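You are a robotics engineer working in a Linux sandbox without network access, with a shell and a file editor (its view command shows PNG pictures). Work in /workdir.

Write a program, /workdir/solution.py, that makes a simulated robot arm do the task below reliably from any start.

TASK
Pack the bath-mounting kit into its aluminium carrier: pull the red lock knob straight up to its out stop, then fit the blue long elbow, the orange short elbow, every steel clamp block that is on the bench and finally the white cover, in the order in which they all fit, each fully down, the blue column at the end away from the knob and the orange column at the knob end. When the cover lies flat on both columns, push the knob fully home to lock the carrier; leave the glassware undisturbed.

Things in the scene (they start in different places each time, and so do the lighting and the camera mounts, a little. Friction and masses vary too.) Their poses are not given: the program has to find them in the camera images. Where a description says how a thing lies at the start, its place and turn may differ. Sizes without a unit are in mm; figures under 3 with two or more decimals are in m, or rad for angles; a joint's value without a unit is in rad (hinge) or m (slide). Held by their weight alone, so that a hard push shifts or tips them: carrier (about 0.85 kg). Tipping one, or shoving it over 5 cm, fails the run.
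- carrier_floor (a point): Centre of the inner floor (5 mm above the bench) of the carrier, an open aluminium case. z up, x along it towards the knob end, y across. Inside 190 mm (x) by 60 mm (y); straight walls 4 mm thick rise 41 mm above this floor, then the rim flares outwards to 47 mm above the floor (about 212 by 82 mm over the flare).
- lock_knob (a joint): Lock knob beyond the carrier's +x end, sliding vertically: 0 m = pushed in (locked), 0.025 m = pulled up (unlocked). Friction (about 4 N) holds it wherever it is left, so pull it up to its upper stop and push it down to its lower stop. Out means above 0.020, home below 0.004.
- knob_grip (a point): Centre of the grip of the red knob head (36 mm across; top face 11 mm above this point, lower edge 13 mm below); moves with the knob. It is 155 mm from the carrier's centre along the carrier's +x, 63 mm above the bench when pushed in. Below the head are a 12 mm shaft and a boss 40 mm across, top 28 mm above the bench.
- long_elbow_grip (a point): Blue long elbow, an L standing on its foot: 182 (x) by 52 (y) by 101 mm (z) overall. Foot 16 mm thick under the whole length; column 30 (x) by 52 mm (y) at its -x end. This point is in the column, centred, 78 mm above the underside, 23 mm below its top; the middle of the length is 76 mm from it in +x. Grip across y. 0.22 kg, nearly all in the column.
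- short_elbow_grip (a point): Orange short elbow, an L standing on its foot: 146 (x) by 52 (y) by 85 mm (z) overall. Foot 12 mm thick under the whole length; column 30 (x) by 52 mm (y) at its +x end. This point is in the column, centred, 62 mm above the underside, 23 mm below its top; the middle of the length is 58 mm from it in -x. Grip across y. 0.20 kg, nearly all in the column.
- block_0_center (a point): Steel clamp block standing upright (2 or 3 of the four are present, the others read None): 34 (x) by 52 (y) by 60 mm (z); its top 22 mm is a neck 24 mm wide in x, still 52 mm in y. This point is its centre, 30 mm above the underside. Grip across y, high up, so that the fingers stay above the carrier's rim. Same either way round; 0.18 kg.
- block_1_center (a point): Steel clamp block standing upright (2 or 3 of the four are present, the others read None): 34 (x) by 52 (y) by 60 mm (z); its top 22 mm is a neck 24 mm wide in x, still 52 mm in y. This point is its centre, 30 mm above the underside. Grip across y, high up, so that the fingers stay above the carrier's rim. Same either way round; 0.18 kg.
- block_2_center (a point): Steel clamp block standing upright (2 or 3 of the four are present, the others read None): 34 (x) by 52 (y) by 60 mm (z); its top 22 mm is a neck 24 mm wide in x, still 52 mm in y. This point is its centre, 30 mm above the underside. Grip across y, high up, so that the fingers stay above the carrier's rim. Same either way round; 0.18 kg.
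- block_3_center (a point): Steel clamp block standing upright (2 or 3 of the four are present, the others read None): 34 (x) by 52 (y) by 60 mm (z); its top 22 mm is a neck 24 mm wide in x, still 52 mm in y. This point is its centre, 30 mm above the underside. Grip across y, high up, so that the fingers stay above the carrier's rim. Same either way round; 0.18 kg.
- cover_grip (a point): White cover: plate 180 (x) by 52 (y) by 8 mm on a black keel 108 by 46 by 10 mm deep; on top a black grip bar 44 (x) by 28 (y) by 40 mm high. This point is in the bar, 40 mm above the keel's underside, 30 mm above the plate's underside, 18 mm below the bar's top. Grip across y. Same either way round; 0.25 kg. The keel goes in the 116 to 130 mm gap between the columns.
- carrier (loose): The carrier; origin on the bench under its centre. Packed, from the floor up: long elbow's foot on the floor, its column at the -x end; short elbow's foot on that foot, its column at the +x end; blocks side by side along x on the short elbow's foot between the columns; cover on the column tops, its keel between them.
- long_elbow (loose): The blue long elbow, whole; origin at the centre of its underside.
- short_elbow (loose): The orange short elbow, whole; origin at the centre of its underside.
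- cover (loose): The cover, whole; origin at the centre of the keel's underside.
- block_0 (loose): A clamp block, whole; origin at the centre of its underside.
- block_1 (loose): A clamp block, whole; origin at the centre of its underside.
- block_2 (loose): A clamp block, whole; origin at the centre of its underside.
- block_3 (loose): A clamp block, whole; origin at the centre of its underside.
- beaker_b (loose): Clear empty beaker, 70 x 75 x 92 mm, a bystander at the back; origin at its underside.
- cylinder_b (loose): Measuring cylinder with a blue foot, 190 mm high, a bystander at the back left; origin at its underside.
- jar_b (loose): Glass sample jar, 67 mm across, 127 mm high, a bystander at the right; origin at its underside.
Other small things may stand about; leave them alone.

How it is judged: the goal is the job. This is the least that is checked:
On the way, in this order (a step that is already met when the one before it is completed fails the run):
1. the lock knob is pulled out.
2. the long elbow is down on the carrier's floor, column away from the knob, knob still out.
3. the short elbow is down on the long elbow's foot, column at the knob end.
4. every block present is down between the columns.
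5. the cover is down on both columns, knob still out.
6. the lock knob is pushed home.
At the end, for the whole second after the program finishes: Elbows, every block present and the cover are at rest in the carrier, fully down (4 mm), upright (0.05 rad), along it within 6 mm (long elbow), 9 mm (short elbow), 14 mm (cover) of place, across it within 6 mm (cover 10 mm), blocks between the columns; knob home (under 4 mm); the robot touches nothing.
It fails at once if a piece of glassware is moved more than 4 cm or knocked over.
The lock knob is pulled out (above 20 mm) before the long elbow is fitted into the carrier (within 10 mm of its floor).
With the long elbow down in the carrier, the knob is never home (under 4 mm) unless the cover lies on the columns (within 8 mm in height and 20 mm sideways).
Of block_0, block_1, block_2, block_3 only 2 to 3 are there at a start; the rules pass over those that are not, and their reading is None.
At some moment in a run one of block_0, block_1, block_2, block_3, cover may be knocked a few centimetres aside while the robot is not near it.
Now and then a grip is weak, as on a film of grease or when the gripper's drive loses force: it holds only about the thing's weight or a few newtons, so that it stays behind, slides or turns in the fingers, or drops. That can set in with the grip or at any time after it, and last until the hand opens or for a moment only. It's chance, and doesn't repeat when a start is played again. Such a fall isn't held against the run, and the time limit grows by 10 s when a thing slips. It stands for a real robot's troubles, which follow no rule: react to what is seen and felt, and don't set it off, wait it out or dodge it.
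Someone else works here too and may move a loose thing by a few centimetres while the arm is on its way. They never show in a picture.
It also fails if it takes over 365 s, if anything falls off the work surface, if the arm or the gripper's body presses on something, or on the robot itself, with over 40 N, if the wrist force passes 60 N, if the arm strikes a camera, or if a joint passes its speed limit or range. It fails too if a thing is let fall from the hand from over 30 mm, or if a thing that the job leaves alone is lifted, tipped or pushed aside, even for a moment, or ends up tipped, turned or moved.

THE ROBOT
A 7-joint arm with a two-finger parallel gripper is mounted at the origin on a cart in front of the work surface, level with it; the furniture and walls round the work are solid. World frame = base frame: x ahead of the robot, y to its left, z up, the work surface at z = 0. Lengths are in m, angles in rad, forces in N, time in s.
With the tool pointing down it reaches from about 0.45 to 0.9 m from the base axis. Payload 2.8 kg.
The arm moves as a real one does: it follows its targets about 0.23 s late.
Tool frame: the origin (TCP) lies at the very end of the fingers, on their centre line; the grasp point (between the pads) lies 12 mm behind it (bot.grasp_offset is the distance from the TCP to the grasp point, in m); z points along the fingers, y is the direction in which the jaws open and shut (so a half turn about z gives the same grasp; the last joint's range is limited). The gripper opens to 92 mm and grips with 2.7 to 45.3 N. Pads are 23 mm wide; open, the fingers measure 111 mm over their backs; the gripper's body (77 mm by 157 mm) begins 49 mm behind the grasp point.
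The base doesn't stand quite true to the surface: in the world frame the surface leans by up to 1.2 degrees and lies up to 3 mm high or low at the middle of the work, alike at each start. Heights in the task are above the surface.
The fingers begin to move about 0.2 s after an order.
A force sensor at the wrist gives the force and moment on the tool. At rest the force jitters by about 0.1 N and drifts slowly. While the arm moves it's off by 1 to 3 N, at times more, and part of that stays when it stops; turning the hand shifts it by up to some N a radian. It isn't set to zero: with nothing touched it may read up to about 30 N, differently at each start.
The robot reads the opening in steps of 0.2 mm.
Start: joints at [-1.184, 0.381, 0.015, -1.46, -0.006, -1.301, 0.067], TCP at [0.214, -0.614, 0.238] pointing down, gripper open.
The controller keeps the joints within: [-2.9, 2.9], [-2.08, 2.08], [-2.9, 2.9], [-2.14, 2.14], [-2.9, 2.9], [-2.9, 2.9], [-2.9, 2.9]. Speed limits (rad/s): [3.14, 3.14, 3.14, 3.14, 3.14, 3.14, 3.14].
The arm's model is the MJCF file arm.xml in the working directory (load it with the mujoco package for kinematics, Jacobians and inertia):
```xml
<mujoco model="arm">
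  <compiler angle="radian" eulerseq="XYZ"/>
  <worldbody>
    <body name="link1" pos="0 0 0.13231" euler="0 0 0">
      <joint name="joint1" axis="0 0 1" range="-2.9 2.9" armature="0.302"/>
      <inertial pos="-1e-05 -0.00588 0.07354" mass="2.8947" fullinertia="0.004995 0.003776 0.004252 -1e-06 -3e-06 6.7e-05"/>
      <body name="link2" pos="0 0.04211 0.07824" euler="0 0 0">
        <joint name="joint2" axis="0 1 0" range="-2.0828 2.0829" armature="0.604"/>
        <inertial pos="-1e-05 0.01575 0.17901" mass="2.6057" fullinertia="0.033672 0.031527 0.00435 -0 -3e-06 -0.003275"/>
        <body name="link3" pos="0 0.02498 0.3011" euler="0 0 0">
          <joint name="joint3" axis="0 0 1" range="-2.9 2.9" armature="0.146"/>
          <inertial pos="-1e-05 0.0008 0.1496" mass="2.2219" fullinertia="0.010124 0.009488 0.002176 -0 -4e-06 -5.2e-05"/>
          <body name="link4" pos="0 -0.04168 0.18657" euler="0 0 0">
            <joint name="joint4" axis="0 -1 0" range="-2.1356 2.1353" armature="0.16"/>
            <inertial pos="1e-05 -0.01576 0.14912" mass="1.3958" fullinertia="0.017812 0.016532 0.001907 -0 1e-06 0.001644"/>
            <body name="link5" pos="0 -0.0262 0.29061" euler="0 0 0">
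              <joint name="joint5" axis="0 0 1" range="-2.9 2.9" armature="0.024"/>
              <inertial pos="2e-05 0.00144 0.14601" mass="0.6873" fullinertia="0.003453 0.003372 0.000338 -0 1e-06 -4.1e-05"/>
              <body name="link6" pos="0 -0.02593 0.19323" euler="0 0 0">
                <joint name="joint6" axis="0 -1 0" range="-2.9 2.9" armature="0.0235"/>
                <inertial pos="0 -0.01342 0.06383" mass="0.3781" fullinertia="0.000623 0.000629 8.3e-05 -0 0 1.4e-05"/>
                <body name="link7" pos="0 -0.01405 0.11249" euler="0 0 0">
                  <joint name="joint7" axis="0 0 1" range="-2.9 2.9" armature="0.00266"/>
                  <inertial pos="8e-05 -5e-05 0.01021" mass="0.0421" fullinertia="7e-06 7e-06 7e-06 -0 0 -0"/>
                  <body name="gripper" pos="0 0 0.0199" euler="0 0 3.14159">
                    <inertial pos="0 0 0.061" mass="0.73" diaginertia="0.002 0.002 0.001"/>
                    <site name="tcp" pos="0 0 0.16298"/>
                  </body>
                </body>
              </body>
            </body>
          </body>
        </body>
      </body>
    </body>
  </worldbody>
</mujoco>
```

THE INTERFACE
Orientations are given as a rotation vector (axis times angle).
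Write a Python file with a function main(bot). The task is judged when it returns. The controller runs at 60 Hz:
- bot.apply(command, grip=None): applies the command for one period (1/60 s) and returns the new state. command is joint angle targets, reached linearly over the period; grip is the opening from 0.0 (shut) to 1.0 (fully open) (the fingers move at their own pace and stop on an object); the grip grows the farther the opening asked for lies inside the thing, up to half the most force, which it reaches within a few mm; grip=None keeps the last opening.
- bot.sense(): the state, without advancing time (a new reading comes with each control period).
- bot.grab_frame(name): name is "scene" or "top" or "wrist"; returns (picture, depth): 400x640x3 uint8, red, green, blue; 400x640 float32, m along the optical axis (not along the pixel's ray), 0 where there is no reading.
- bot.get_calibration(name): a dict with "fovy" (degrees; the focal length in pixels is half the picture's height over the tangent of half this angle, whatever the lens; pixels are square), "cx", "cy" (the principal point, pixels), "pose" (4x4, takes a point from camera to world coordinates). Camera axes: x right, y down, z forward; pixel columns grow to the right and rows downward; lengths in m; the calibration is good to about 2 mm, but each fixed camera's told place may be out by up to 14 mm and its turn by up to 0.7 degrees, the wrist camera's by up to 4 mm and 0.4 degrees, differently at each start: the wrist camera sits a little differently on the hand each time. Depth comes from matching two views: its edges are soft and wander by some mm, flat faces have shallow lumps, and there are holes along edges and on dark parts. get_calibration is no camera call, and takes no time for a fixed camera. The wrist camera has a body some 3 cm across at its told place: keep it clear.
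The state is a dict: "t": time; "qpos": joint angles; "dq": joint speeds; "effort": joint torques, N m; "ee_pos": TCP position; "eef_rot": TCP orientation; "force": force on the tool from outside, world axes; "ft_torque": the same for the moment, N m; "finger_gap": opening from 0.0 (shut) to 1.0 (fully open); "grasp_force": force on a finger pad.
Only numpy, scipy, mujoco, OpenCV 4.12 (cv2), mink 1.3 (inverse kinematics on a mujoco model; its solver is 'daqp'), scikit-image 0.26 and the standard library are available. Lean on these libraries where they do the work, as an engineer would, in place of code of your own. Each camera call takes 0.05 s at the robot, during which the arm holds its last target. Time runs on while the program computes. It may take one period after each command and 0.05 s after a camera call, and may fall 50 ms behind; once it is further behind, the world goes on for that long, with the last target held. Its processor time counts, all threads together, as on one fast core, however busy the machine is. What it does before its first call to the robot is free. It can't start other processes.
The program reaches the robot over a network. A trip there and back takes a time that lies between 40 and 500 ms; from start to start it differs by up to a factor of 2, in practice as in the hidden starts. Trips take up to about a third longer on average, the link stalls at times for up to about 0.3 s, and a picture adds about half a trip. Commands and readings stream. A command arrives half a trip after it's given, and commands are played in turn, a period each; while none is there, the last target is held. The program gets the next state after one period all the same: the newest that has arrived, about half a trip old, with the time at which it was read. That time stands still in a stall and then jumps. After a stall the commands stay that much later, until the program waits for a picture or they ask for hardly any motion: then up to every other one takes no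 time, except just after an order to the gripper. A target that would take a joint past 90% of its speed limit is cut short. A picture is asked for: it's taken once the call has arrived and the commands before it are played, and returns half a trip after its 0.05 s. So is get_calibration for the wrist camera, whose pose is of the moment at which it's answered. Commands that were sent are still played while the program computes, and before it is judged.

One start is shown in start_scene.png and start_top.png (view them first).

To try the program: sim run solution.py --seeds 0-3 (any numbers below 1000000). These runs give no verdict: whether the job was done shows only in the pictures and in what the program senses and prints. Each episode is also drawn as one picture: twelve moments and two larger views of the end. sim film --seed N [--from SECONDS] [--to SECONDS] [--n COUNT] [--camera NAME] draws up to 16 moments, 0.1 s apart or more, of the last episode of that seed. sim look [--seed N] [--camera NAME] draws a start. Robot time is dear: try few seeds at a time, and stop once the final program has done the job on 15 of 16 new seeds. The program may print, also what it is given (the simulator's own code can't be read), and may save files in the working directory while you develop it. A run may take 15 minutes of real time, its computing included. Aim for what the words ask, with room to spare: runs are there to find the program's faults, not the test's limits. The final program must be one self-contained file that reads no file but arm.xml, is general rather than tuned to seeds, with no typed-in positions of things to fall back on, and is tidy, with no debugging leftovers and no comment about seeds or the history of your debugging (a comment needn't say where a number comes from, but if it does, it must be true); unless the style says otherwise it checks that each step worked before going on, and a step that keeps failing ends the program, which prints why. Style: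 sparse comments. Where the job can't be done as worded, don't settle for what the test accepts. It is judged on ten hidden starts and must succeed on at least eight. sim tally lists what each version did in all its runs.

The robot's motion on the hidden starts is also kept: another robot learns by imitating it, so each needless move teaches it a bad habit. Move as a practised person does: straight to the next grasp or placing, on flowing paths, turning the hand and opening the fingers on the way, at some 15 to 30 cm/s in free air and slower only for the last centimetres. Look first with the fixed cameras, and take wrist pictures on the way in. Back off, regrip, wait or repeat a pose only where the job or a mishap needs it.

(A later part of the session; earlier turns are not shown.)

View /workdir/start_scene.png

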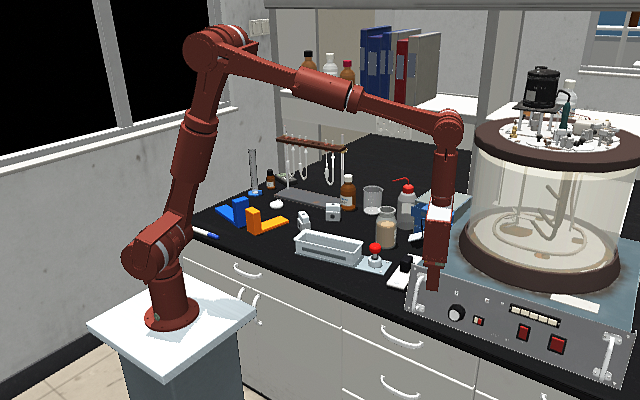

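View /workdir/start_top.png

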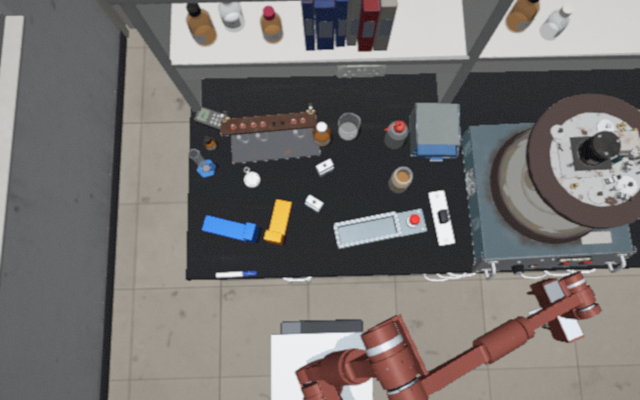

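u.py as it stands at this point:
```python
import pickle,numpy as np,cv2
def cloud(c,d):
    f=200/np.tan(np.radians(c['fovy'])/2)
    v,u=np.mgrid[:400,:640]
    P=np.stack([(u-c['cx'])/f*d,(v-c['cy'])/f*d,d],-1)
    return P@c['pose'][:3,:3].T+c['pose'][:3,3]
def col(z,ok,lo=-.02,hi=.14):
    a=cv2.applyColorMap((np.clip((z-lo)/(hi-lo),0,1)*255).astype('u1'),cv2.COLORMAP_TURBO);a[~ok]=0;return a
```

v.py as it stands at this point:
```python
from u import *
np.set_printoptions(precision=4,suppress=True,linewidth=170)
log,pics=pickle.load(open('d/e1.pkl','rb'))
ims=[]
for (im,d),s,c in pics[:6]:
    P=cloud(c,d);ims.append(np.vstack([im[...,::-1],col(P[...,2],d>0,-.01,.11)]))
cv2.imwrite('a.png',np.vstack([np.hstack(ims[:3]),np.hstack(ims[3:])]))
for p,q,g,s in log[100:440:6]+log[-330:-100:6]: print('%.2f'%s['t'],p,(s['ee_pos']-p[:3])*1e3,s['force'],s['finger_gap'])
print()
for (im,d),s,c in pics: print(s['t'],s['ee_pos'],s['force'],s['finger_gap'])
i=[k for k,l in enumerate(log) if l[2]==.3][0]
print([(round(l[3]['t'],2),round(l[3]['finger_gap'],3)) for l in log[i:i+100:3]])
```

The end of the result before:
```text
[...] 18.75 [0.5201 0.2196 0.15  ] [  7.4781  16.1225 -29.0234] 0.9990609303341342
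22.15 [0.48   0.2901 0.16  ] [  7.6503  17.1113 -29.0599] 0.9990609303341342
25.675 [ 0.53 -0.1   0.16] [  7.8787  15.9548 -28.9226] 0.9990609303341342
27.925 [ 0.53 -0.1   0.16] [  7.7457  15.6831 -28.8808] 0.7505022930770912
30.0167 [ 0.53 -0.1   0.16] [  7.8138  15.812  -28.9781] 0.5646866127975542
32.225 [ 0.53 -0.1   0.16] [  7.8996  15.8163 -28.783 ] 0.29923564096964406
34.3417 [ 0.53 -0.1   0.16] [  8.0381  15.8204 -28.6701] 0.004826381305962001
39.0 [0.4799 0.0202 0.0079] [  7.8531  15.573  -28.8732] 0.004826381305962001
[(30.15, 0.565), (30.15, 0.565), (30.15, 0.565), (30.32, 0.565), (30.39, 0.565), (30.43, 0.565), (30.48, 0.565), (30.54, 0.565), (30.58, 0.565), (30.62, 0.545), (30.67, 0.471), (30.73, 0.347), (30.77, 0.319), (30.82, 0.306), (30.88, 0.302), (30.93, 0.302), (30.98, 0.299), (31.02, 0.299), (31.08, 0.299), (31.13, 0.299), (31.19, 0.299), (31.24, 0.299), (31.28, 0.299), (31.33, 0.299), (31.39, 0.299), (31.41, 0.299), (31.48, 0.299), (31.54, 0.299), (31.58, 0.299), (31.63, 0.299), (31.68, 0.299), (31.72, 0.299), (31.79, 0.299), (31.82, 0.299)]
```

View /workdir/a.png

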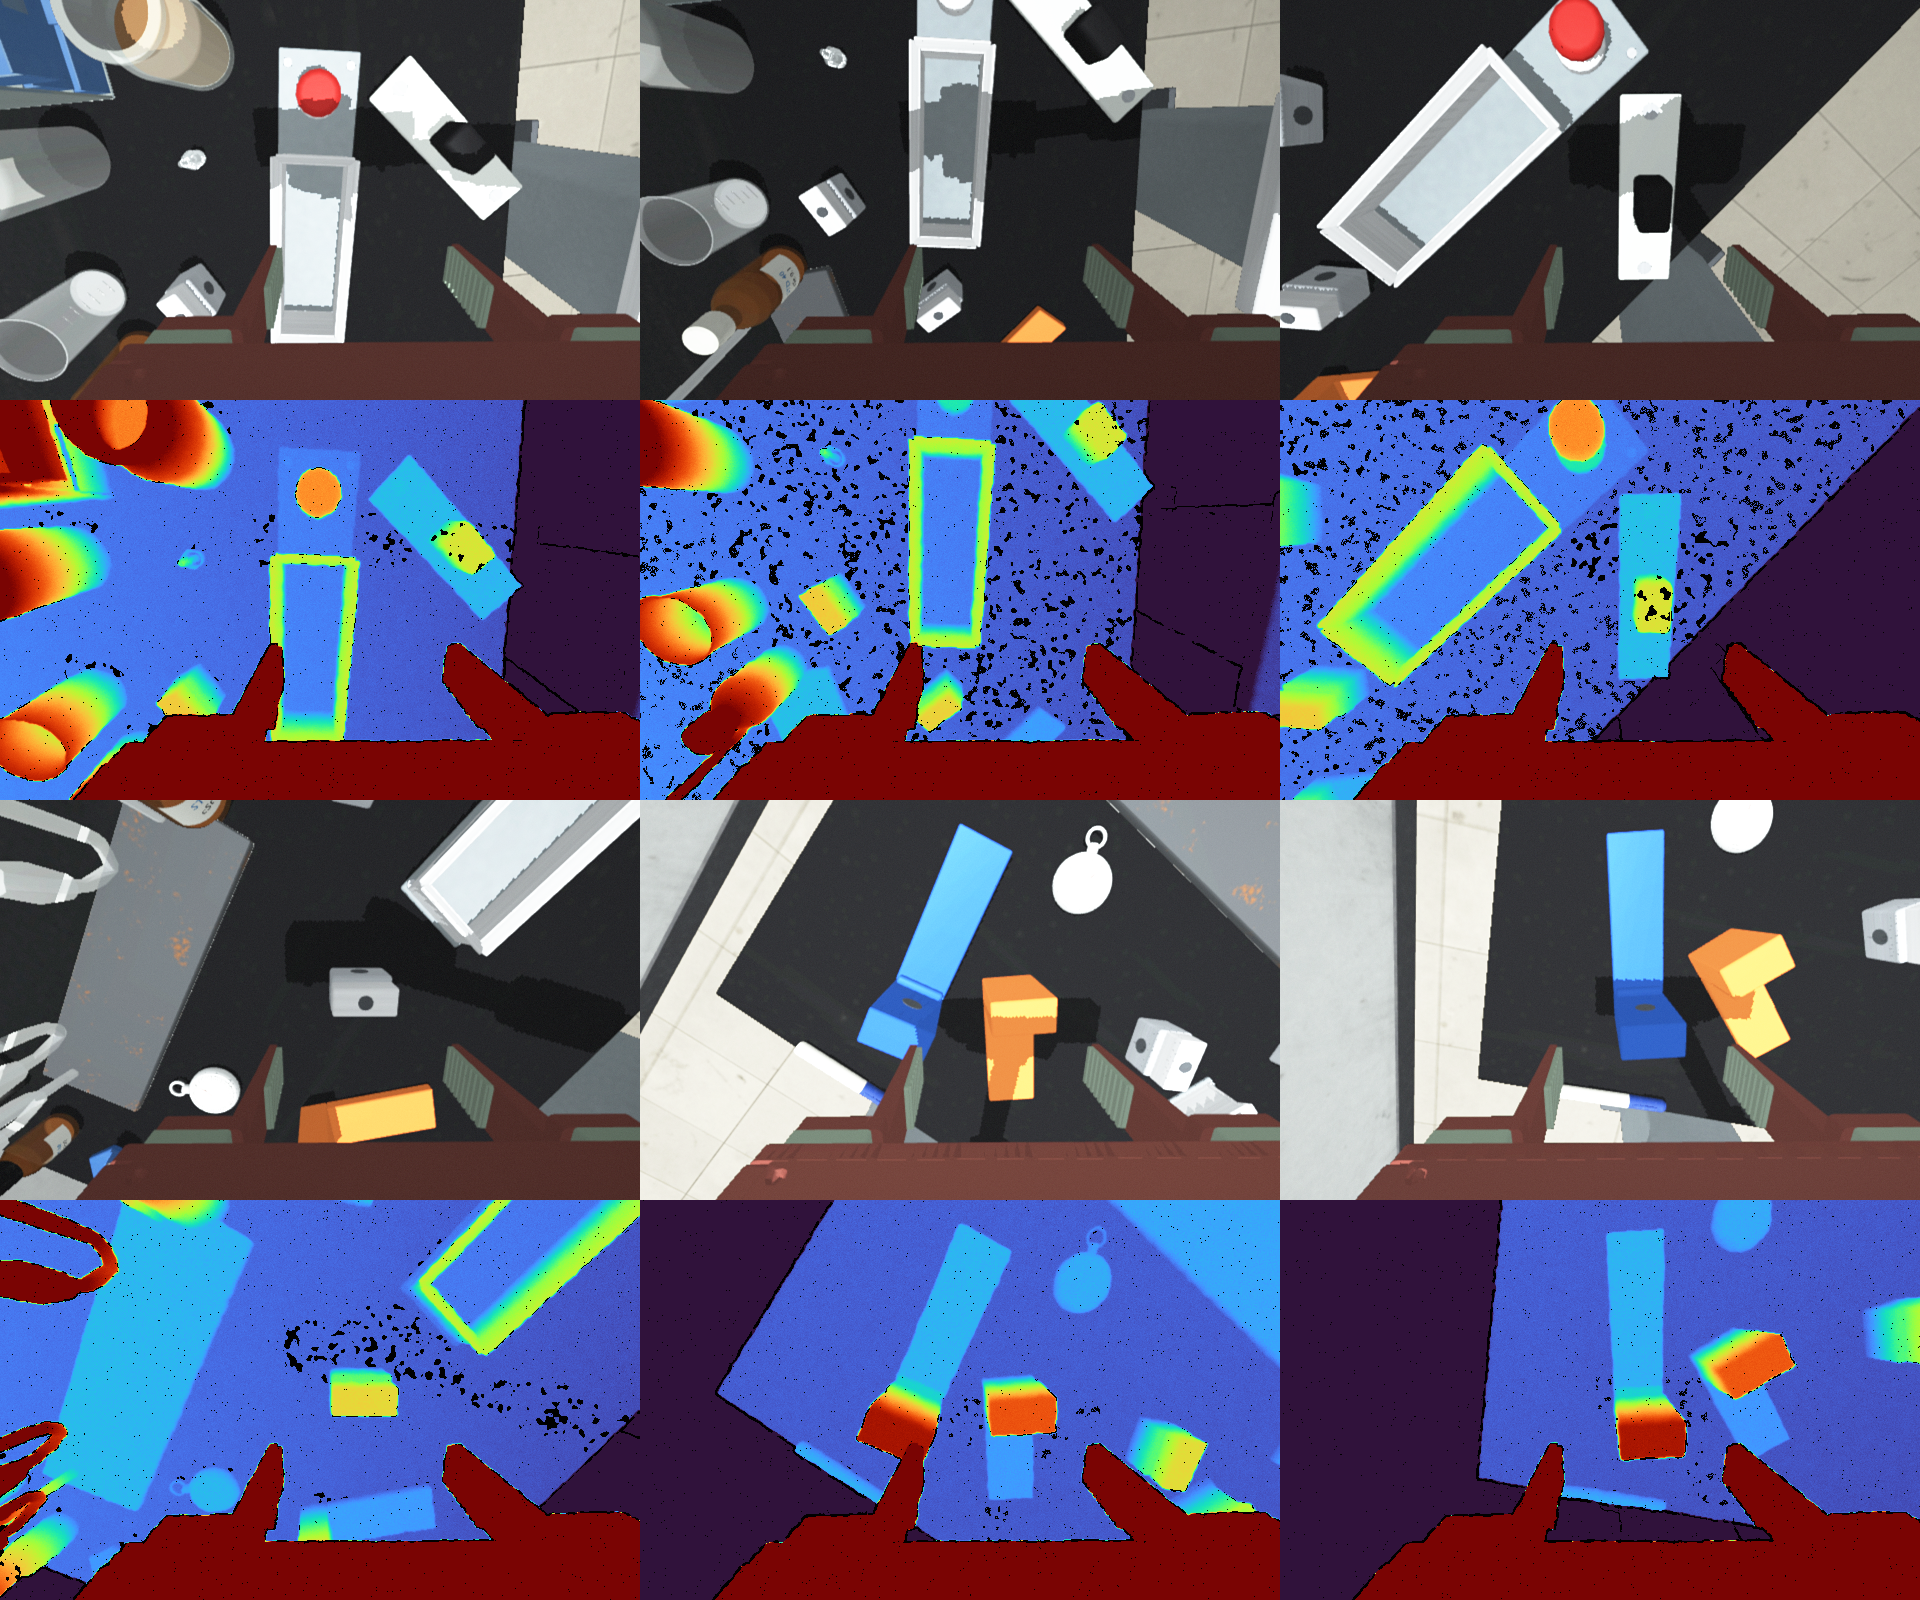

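```bash
cd /workdir; cat >> u.py <<'E'
from scipy.spatial.transform import Rotation as R
np.set_printoptions(precision=4,suppress=True,linewidth=170)
def tool(s):
    T=np.eye(4);T[:3,:3]=R.from_rotvec(s['eef_rot']).as_matrix();T[:3,3]=s['ee_pos'];return T
def scat(a,b,c,ra,rb,k):
    im=np.full((int((rb[1]-rb[0])*k),int((ra[1]-ra[0])*k),3),60,'u1')
    for x in range(ra[0],ra[1],10): im[:,int((x-ra[0])*k)]=90;cv2.putText(im,str(x),(int((x-ra[0])*k),10),0,.3,(255,255,255))
    for x in range(rb[0],rb[1],10): im[int((x-rb[0])*k)]=90;cv2.putText(im,str(x),(0,int((x-rb[0])*k)),0,.3,(255,255,255))
    i=((b*1e3-rb[0])*k).astype(int);j=((a*1e3-ra[0])*k).astype(int);m=(i>=0)&(j>=0)&(i<im.shape[0])&(j<im.shape[1])
    im[i[m],j[m]]=c[m] if np.ndim(c)>1 else c;return im
E
cat > v.py <<'E'
from u import *
log,pics=pickle.load(open('d/e1.pkl','rb'))
ims=[]
for (im,d),s,c in pics:
    P=cloud(c,d);k=(d>0)&(abs(P[...,2])<.015)&(im.max(-1)<70)
    A=np.dstack([P[...,0]-.5,P[...,1],np.ones_like(d)])
    for t in(.004,.002,.002):
        w=np.linalg.lstsq(A[k],P[k][:,2],rcond=None)[0];r=P[...,2]-A@w;k=k&(abs(r)<t)
    print(np.degrees(w[:2]),w[2]*1e3,r[k].std()*1e3)
    ims.append(col(r,d>0,-.003,.003))
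r=[np.hstack([ims[0],ims[3],ims[6]])]
o=pickle.load(open('d/s0.pkl','rb'));c=o['wrist'][0];X=np.linalg.inv(tool(o['s']))@c['pose']
im,d=o['wrist'][1][0];k=(d>0)&(d<.2);Q=cloud(dict(c,pose=X),d)[k];C=np.clip(im[k][:,::-1]*3.,0,255)
r.append(np.hstack([scat(Q[:,1],Q[:,2],C,(-90,70),(-110,10),6),scat(Q[:,0],Q[:,2],C,(-80,80),(-110,10),6)]))
r.append(scat(Q[:,1],Q[:,0],C,(-90,70),(-20,50),12))
cv2.imwrite('a.png',np.vstack(r))
E
python v.py
```

View /workdir/a.png

```text
[0.8418 0.013 ] 3.356717273589614 0.7071791554218455
[0.8273 0.0285] 2.9686195999812934 0.7350109208668425
[0.6828 0.2329] 4.782396617286817 0.6960115964007486
[0.6647 0.2457] 2.1949808516090092 0.6914244729645797
[0.0888 0.1301] 2.058216791889104 0.7017936978948248
[0.1989 0.2622] 0.8153516462728481 0.7128822152205467
[ 0.1051 -0.1394] 3.12813115265971 0.7167291678729267
[ 0.104  -0.1348] 3.131372484346838 0.7180721649598205
[ 0.106  -0.1323] 3.130708771036958 0.7189791135859341
[ 0.1082 -0.1298] 3.1362023308524964 0.7176158696778671
[ 0.1092 -0.1297] 3.1352227467928153 0.717314746494006
[ 0.0875 -0.1467] 3.0633890544666373 0.6297807684964899
```

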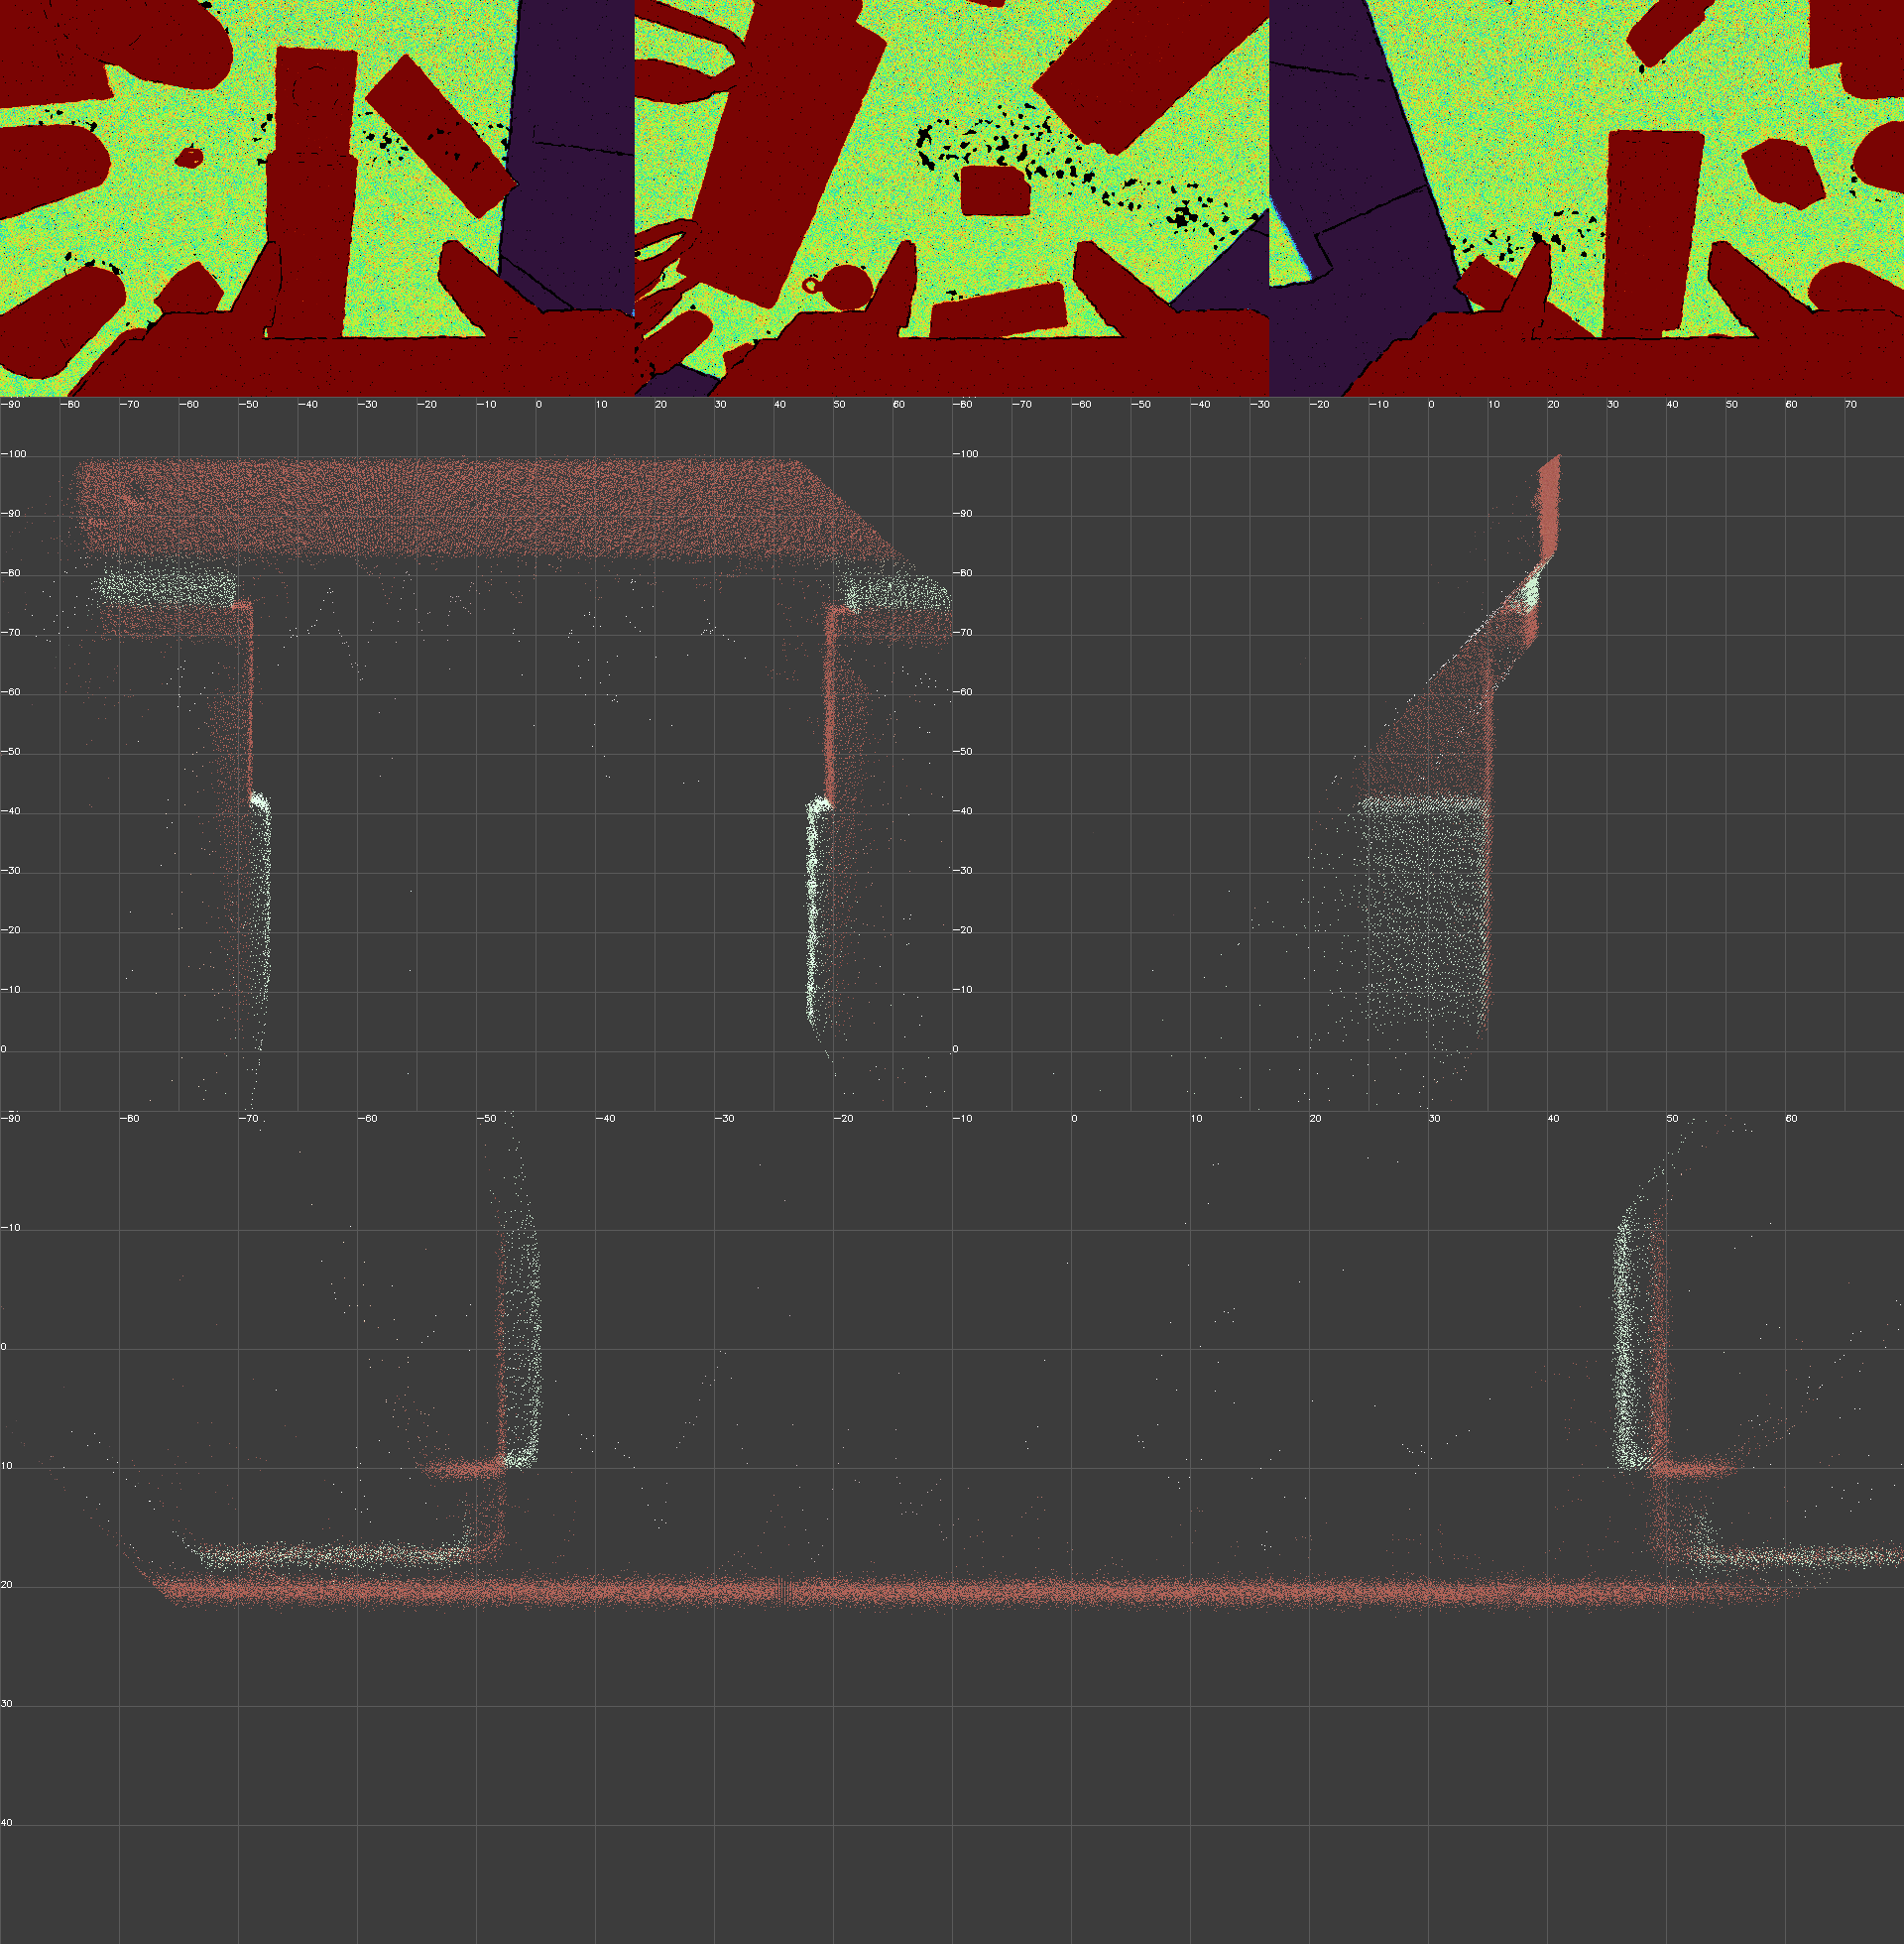

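```bash
cd /workdir; cat > v.py <<'E'
from u import *
def fit(A,b,t=(.004,.0015,.001)):
    k=abs(b-np.median(b))<t[0]
    for tt in t:
        w=np.linalg.lstsq(A[k],b[k],rcond=None)[0];k=abs(b-A@w)<tt
    return w
def an(im,d,c,X):
    Q=cloud(dict(c,pose=X),d);x,y,z=Q.transpose(2,0,1);ok=(d>0)&(d<.2);one=np.ones_like(x)
    k=ok&(z<-.089)&(abs(y)<.06);w=fit(np.c_[one[k],y[k],z[k]+.09],x[k])
    k=ok&(z>-.055)&(z<-.015)&(abs(y)>.03);g=im[...,1]>im[...,0]
    ws=[]
    for sg in(-1,1):
        k=ok&g&(z>-.035)&(z<-.012)&(sg*y>.03)&(abs(x)<.006);ws.append(fit(np.c_[one[k],z[k]+.025],y[k]))
    y0=(ws[0][0]+ws[1][0])/2
    k=ok&~g&(z>-.055)&(z<-.015)&(abs(abs(y-y0)-.0515)<.0015);wf=fit(np.c_[one[k],y[k],z[k]+.035],x[k])
    r=cloud(dict(c,pose=X),one)-X[:3,3];o=X[:3,3]
    cols=np.arange(285,470);near=(d>0)&(d<.1);far=d>.15
    e=np.abs(np.diff(im[315:365,cols].astype(float),axis=0)).sum(-1).argmax(0)+315
    rr=(r[e,cols]+r[e+1,cols])/2
    t=(w[0]+w[1]*o[1]-o[0])/(rr[:,0]-w[1]*rr[:,1]);p=o+rr*t[:,None]
    we=fit(np.c_[np.ones(len(p)),p[:,1]],p[:,2])
    print('body %.2f yaw %.2f pitch %.2f | fing %.2f yaw %.2f pitch %.2f d %.2f| y %.2f gap %.2f roll %.2f %.2f| z %.2f roll %.2f'%(w[0]*1e3,*np.degrees(w[1:]),wf[0]*1e3,*np.degrees(wf[1:]),(w[0]-wf[0])*1e3,y0*1e3,(ws[1][0]-ws[0][0])*1e3,np.degrees(ws[0][1]),np.degrees(ws[1][1]),we[0]*1e3,np.degrees(we[1])))
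    return w[0],wf[0],y0,we[0]
a=[]
for i in range(12):
    o=pickle.load(open(f'd/s{i}.pkl','rb'));c=o['wrist'][0];X=np.linalg.inv(tool(o['s']))@c['pose']
    a.append(an(*o['wrist'][1][0],c,X))
print(np.mean(a,0)*1e3,np.std(a,0)*1e3)
log,pics=pickle.load(open('d/e1.pkl','rb'))
for f,s,c in pics[:5]: an(*f,c,X)
E
python v.py
```

```text
body 20.38 yaw 0.08 pitch -1.03 | fing 10.11 yaw 0.01 pitch -0.32 d 10.27| y 0.77 gap 91.39 roll -0.55 -0.24| z -83.22 roll 0.26
body 21.11 yaw 0.09 pitch -0.74 | fing 10.88 yaw 0.02 pitch -0.17 d 10.24| y -3.32 gap 91.15 roll 0.42 0.65| z -82.82 roll -0.11
body 19.23 yaw -0.18 pitch -1.00 | fing 9.08 yaw -0.16 pitch -0.21 d 10.15| y -0.06 gap 91.43 roll 0.07 -0.33| z -81.75 roll -0.64
body 22.73 yaw 0.01 pitch -0.76 | fing 12.42 yaw -0.08 pitch -0.22 d 10.31| y -0.43 gap 91.45 roll -0.42 -0.69| z -83.76 roll -0.28
body 23.25 yaw 0.19 pitch -0.74 | fing 12.94 yaw 0.18 pitch -0.59 d 10.31| y -0.56 gap 91.52 roll 0.15 1.00| z -79.01 roll -0.09
body 24.91 yaw -0.20 pitch -0.56 | fing 14.71 yaw -0.16 pitch -0.28 d 10.20| y 0.36 gap 91.54 roll -0.39 0.47| z -80.27 roll -0.38
body 22.40 yaw 0.07 pitch -0.80 | fing 12.20 yaw 0.08 pitch -0.13 d 10.21| y 0.62 gap 91.48 roll 0.75 -0.12| z -84.80 roll -0.15
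body 22.60 yaw 0.21 pitch -1.01 | fing 12.20 yaw 0.16 pitch -0.23 d 10.40| y -1.73 gap 91.39 roll -0.37 -0.43| z -82.95 roll -0.25
body 21.51 yaw -0.19 pitch -0.93 | fing 11.29 yaw -0.26 pitch -0.43 d 10.22| y -2.12 gap 91.18 roll 0.73 -0.10| z -83.15 roll -0.41
body 22.15 yaw -0.01 pitch -0.38 | fing 12.20 yaw -0.02 pitch 0.12 d 9.95| y 0.94 gap 91.29 roll 0.55 -0.31| z -83.25 roll -0.46
body 20.07 yaw 0.07 pitch -0.87 | fing 9.95 yaw 0.11 pitch -0.27 d 10.13| y -3.19 gap 91.34 roll -0.39 -0.11| z -80.21 roll -0.12
body 19.28 yaw -0.04 pitch -1.01 | fing 9.06 yaw -0.14 pitch -0.02 d 10.22| y 0.42 gap 91.61 roll -0.11 0.50| z -81.12 roll -0.67
[ 21.6367  11.4196  -0.6918 -82.192 ] [1.6315 1.6128 1.4595 1.6439]
body 20.39 yaw 0.08 pitch -0.85 | fing 10.21 yaw 0.04 pitch -0.26 d 10.18| y 0.70 gap 91.49 roll 0.41 -0.54| z -83.09 roll 0.49
body 20.39 yaw 0.09 pitch -0.96 | fing 10.19 yaw 0.00 pitch -0.10 d 10.20| y 0.73 gap 91.51 roll 0.23 -0.12| z -83.07 roll 0.08
body 20.38 yaw 0.07 pitch -0.97 | fing 10.17 yaw 0.02 pitch -0.21 d 10.21| y 0.78 gap 91.49 roll 0.70 -0.32| z -83.10 roll 0.21
body 20.38 yaw 0.08 pitch -1.01 | fing 10.17 yaw 0.07 pitch -0.29 d 10.20| y 0.75 gap 91.40 roll 0.30 -0.57| z -81.00 roll 5.24
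body 20.39 yaw 0.08 pitch -0.80 | fing 10.14 yaw 0.02 pitch -0.02 d 10.25| y 0.77 gap 91.44 roll -0.05 -0.34| z -83.07 roll -0.25
```

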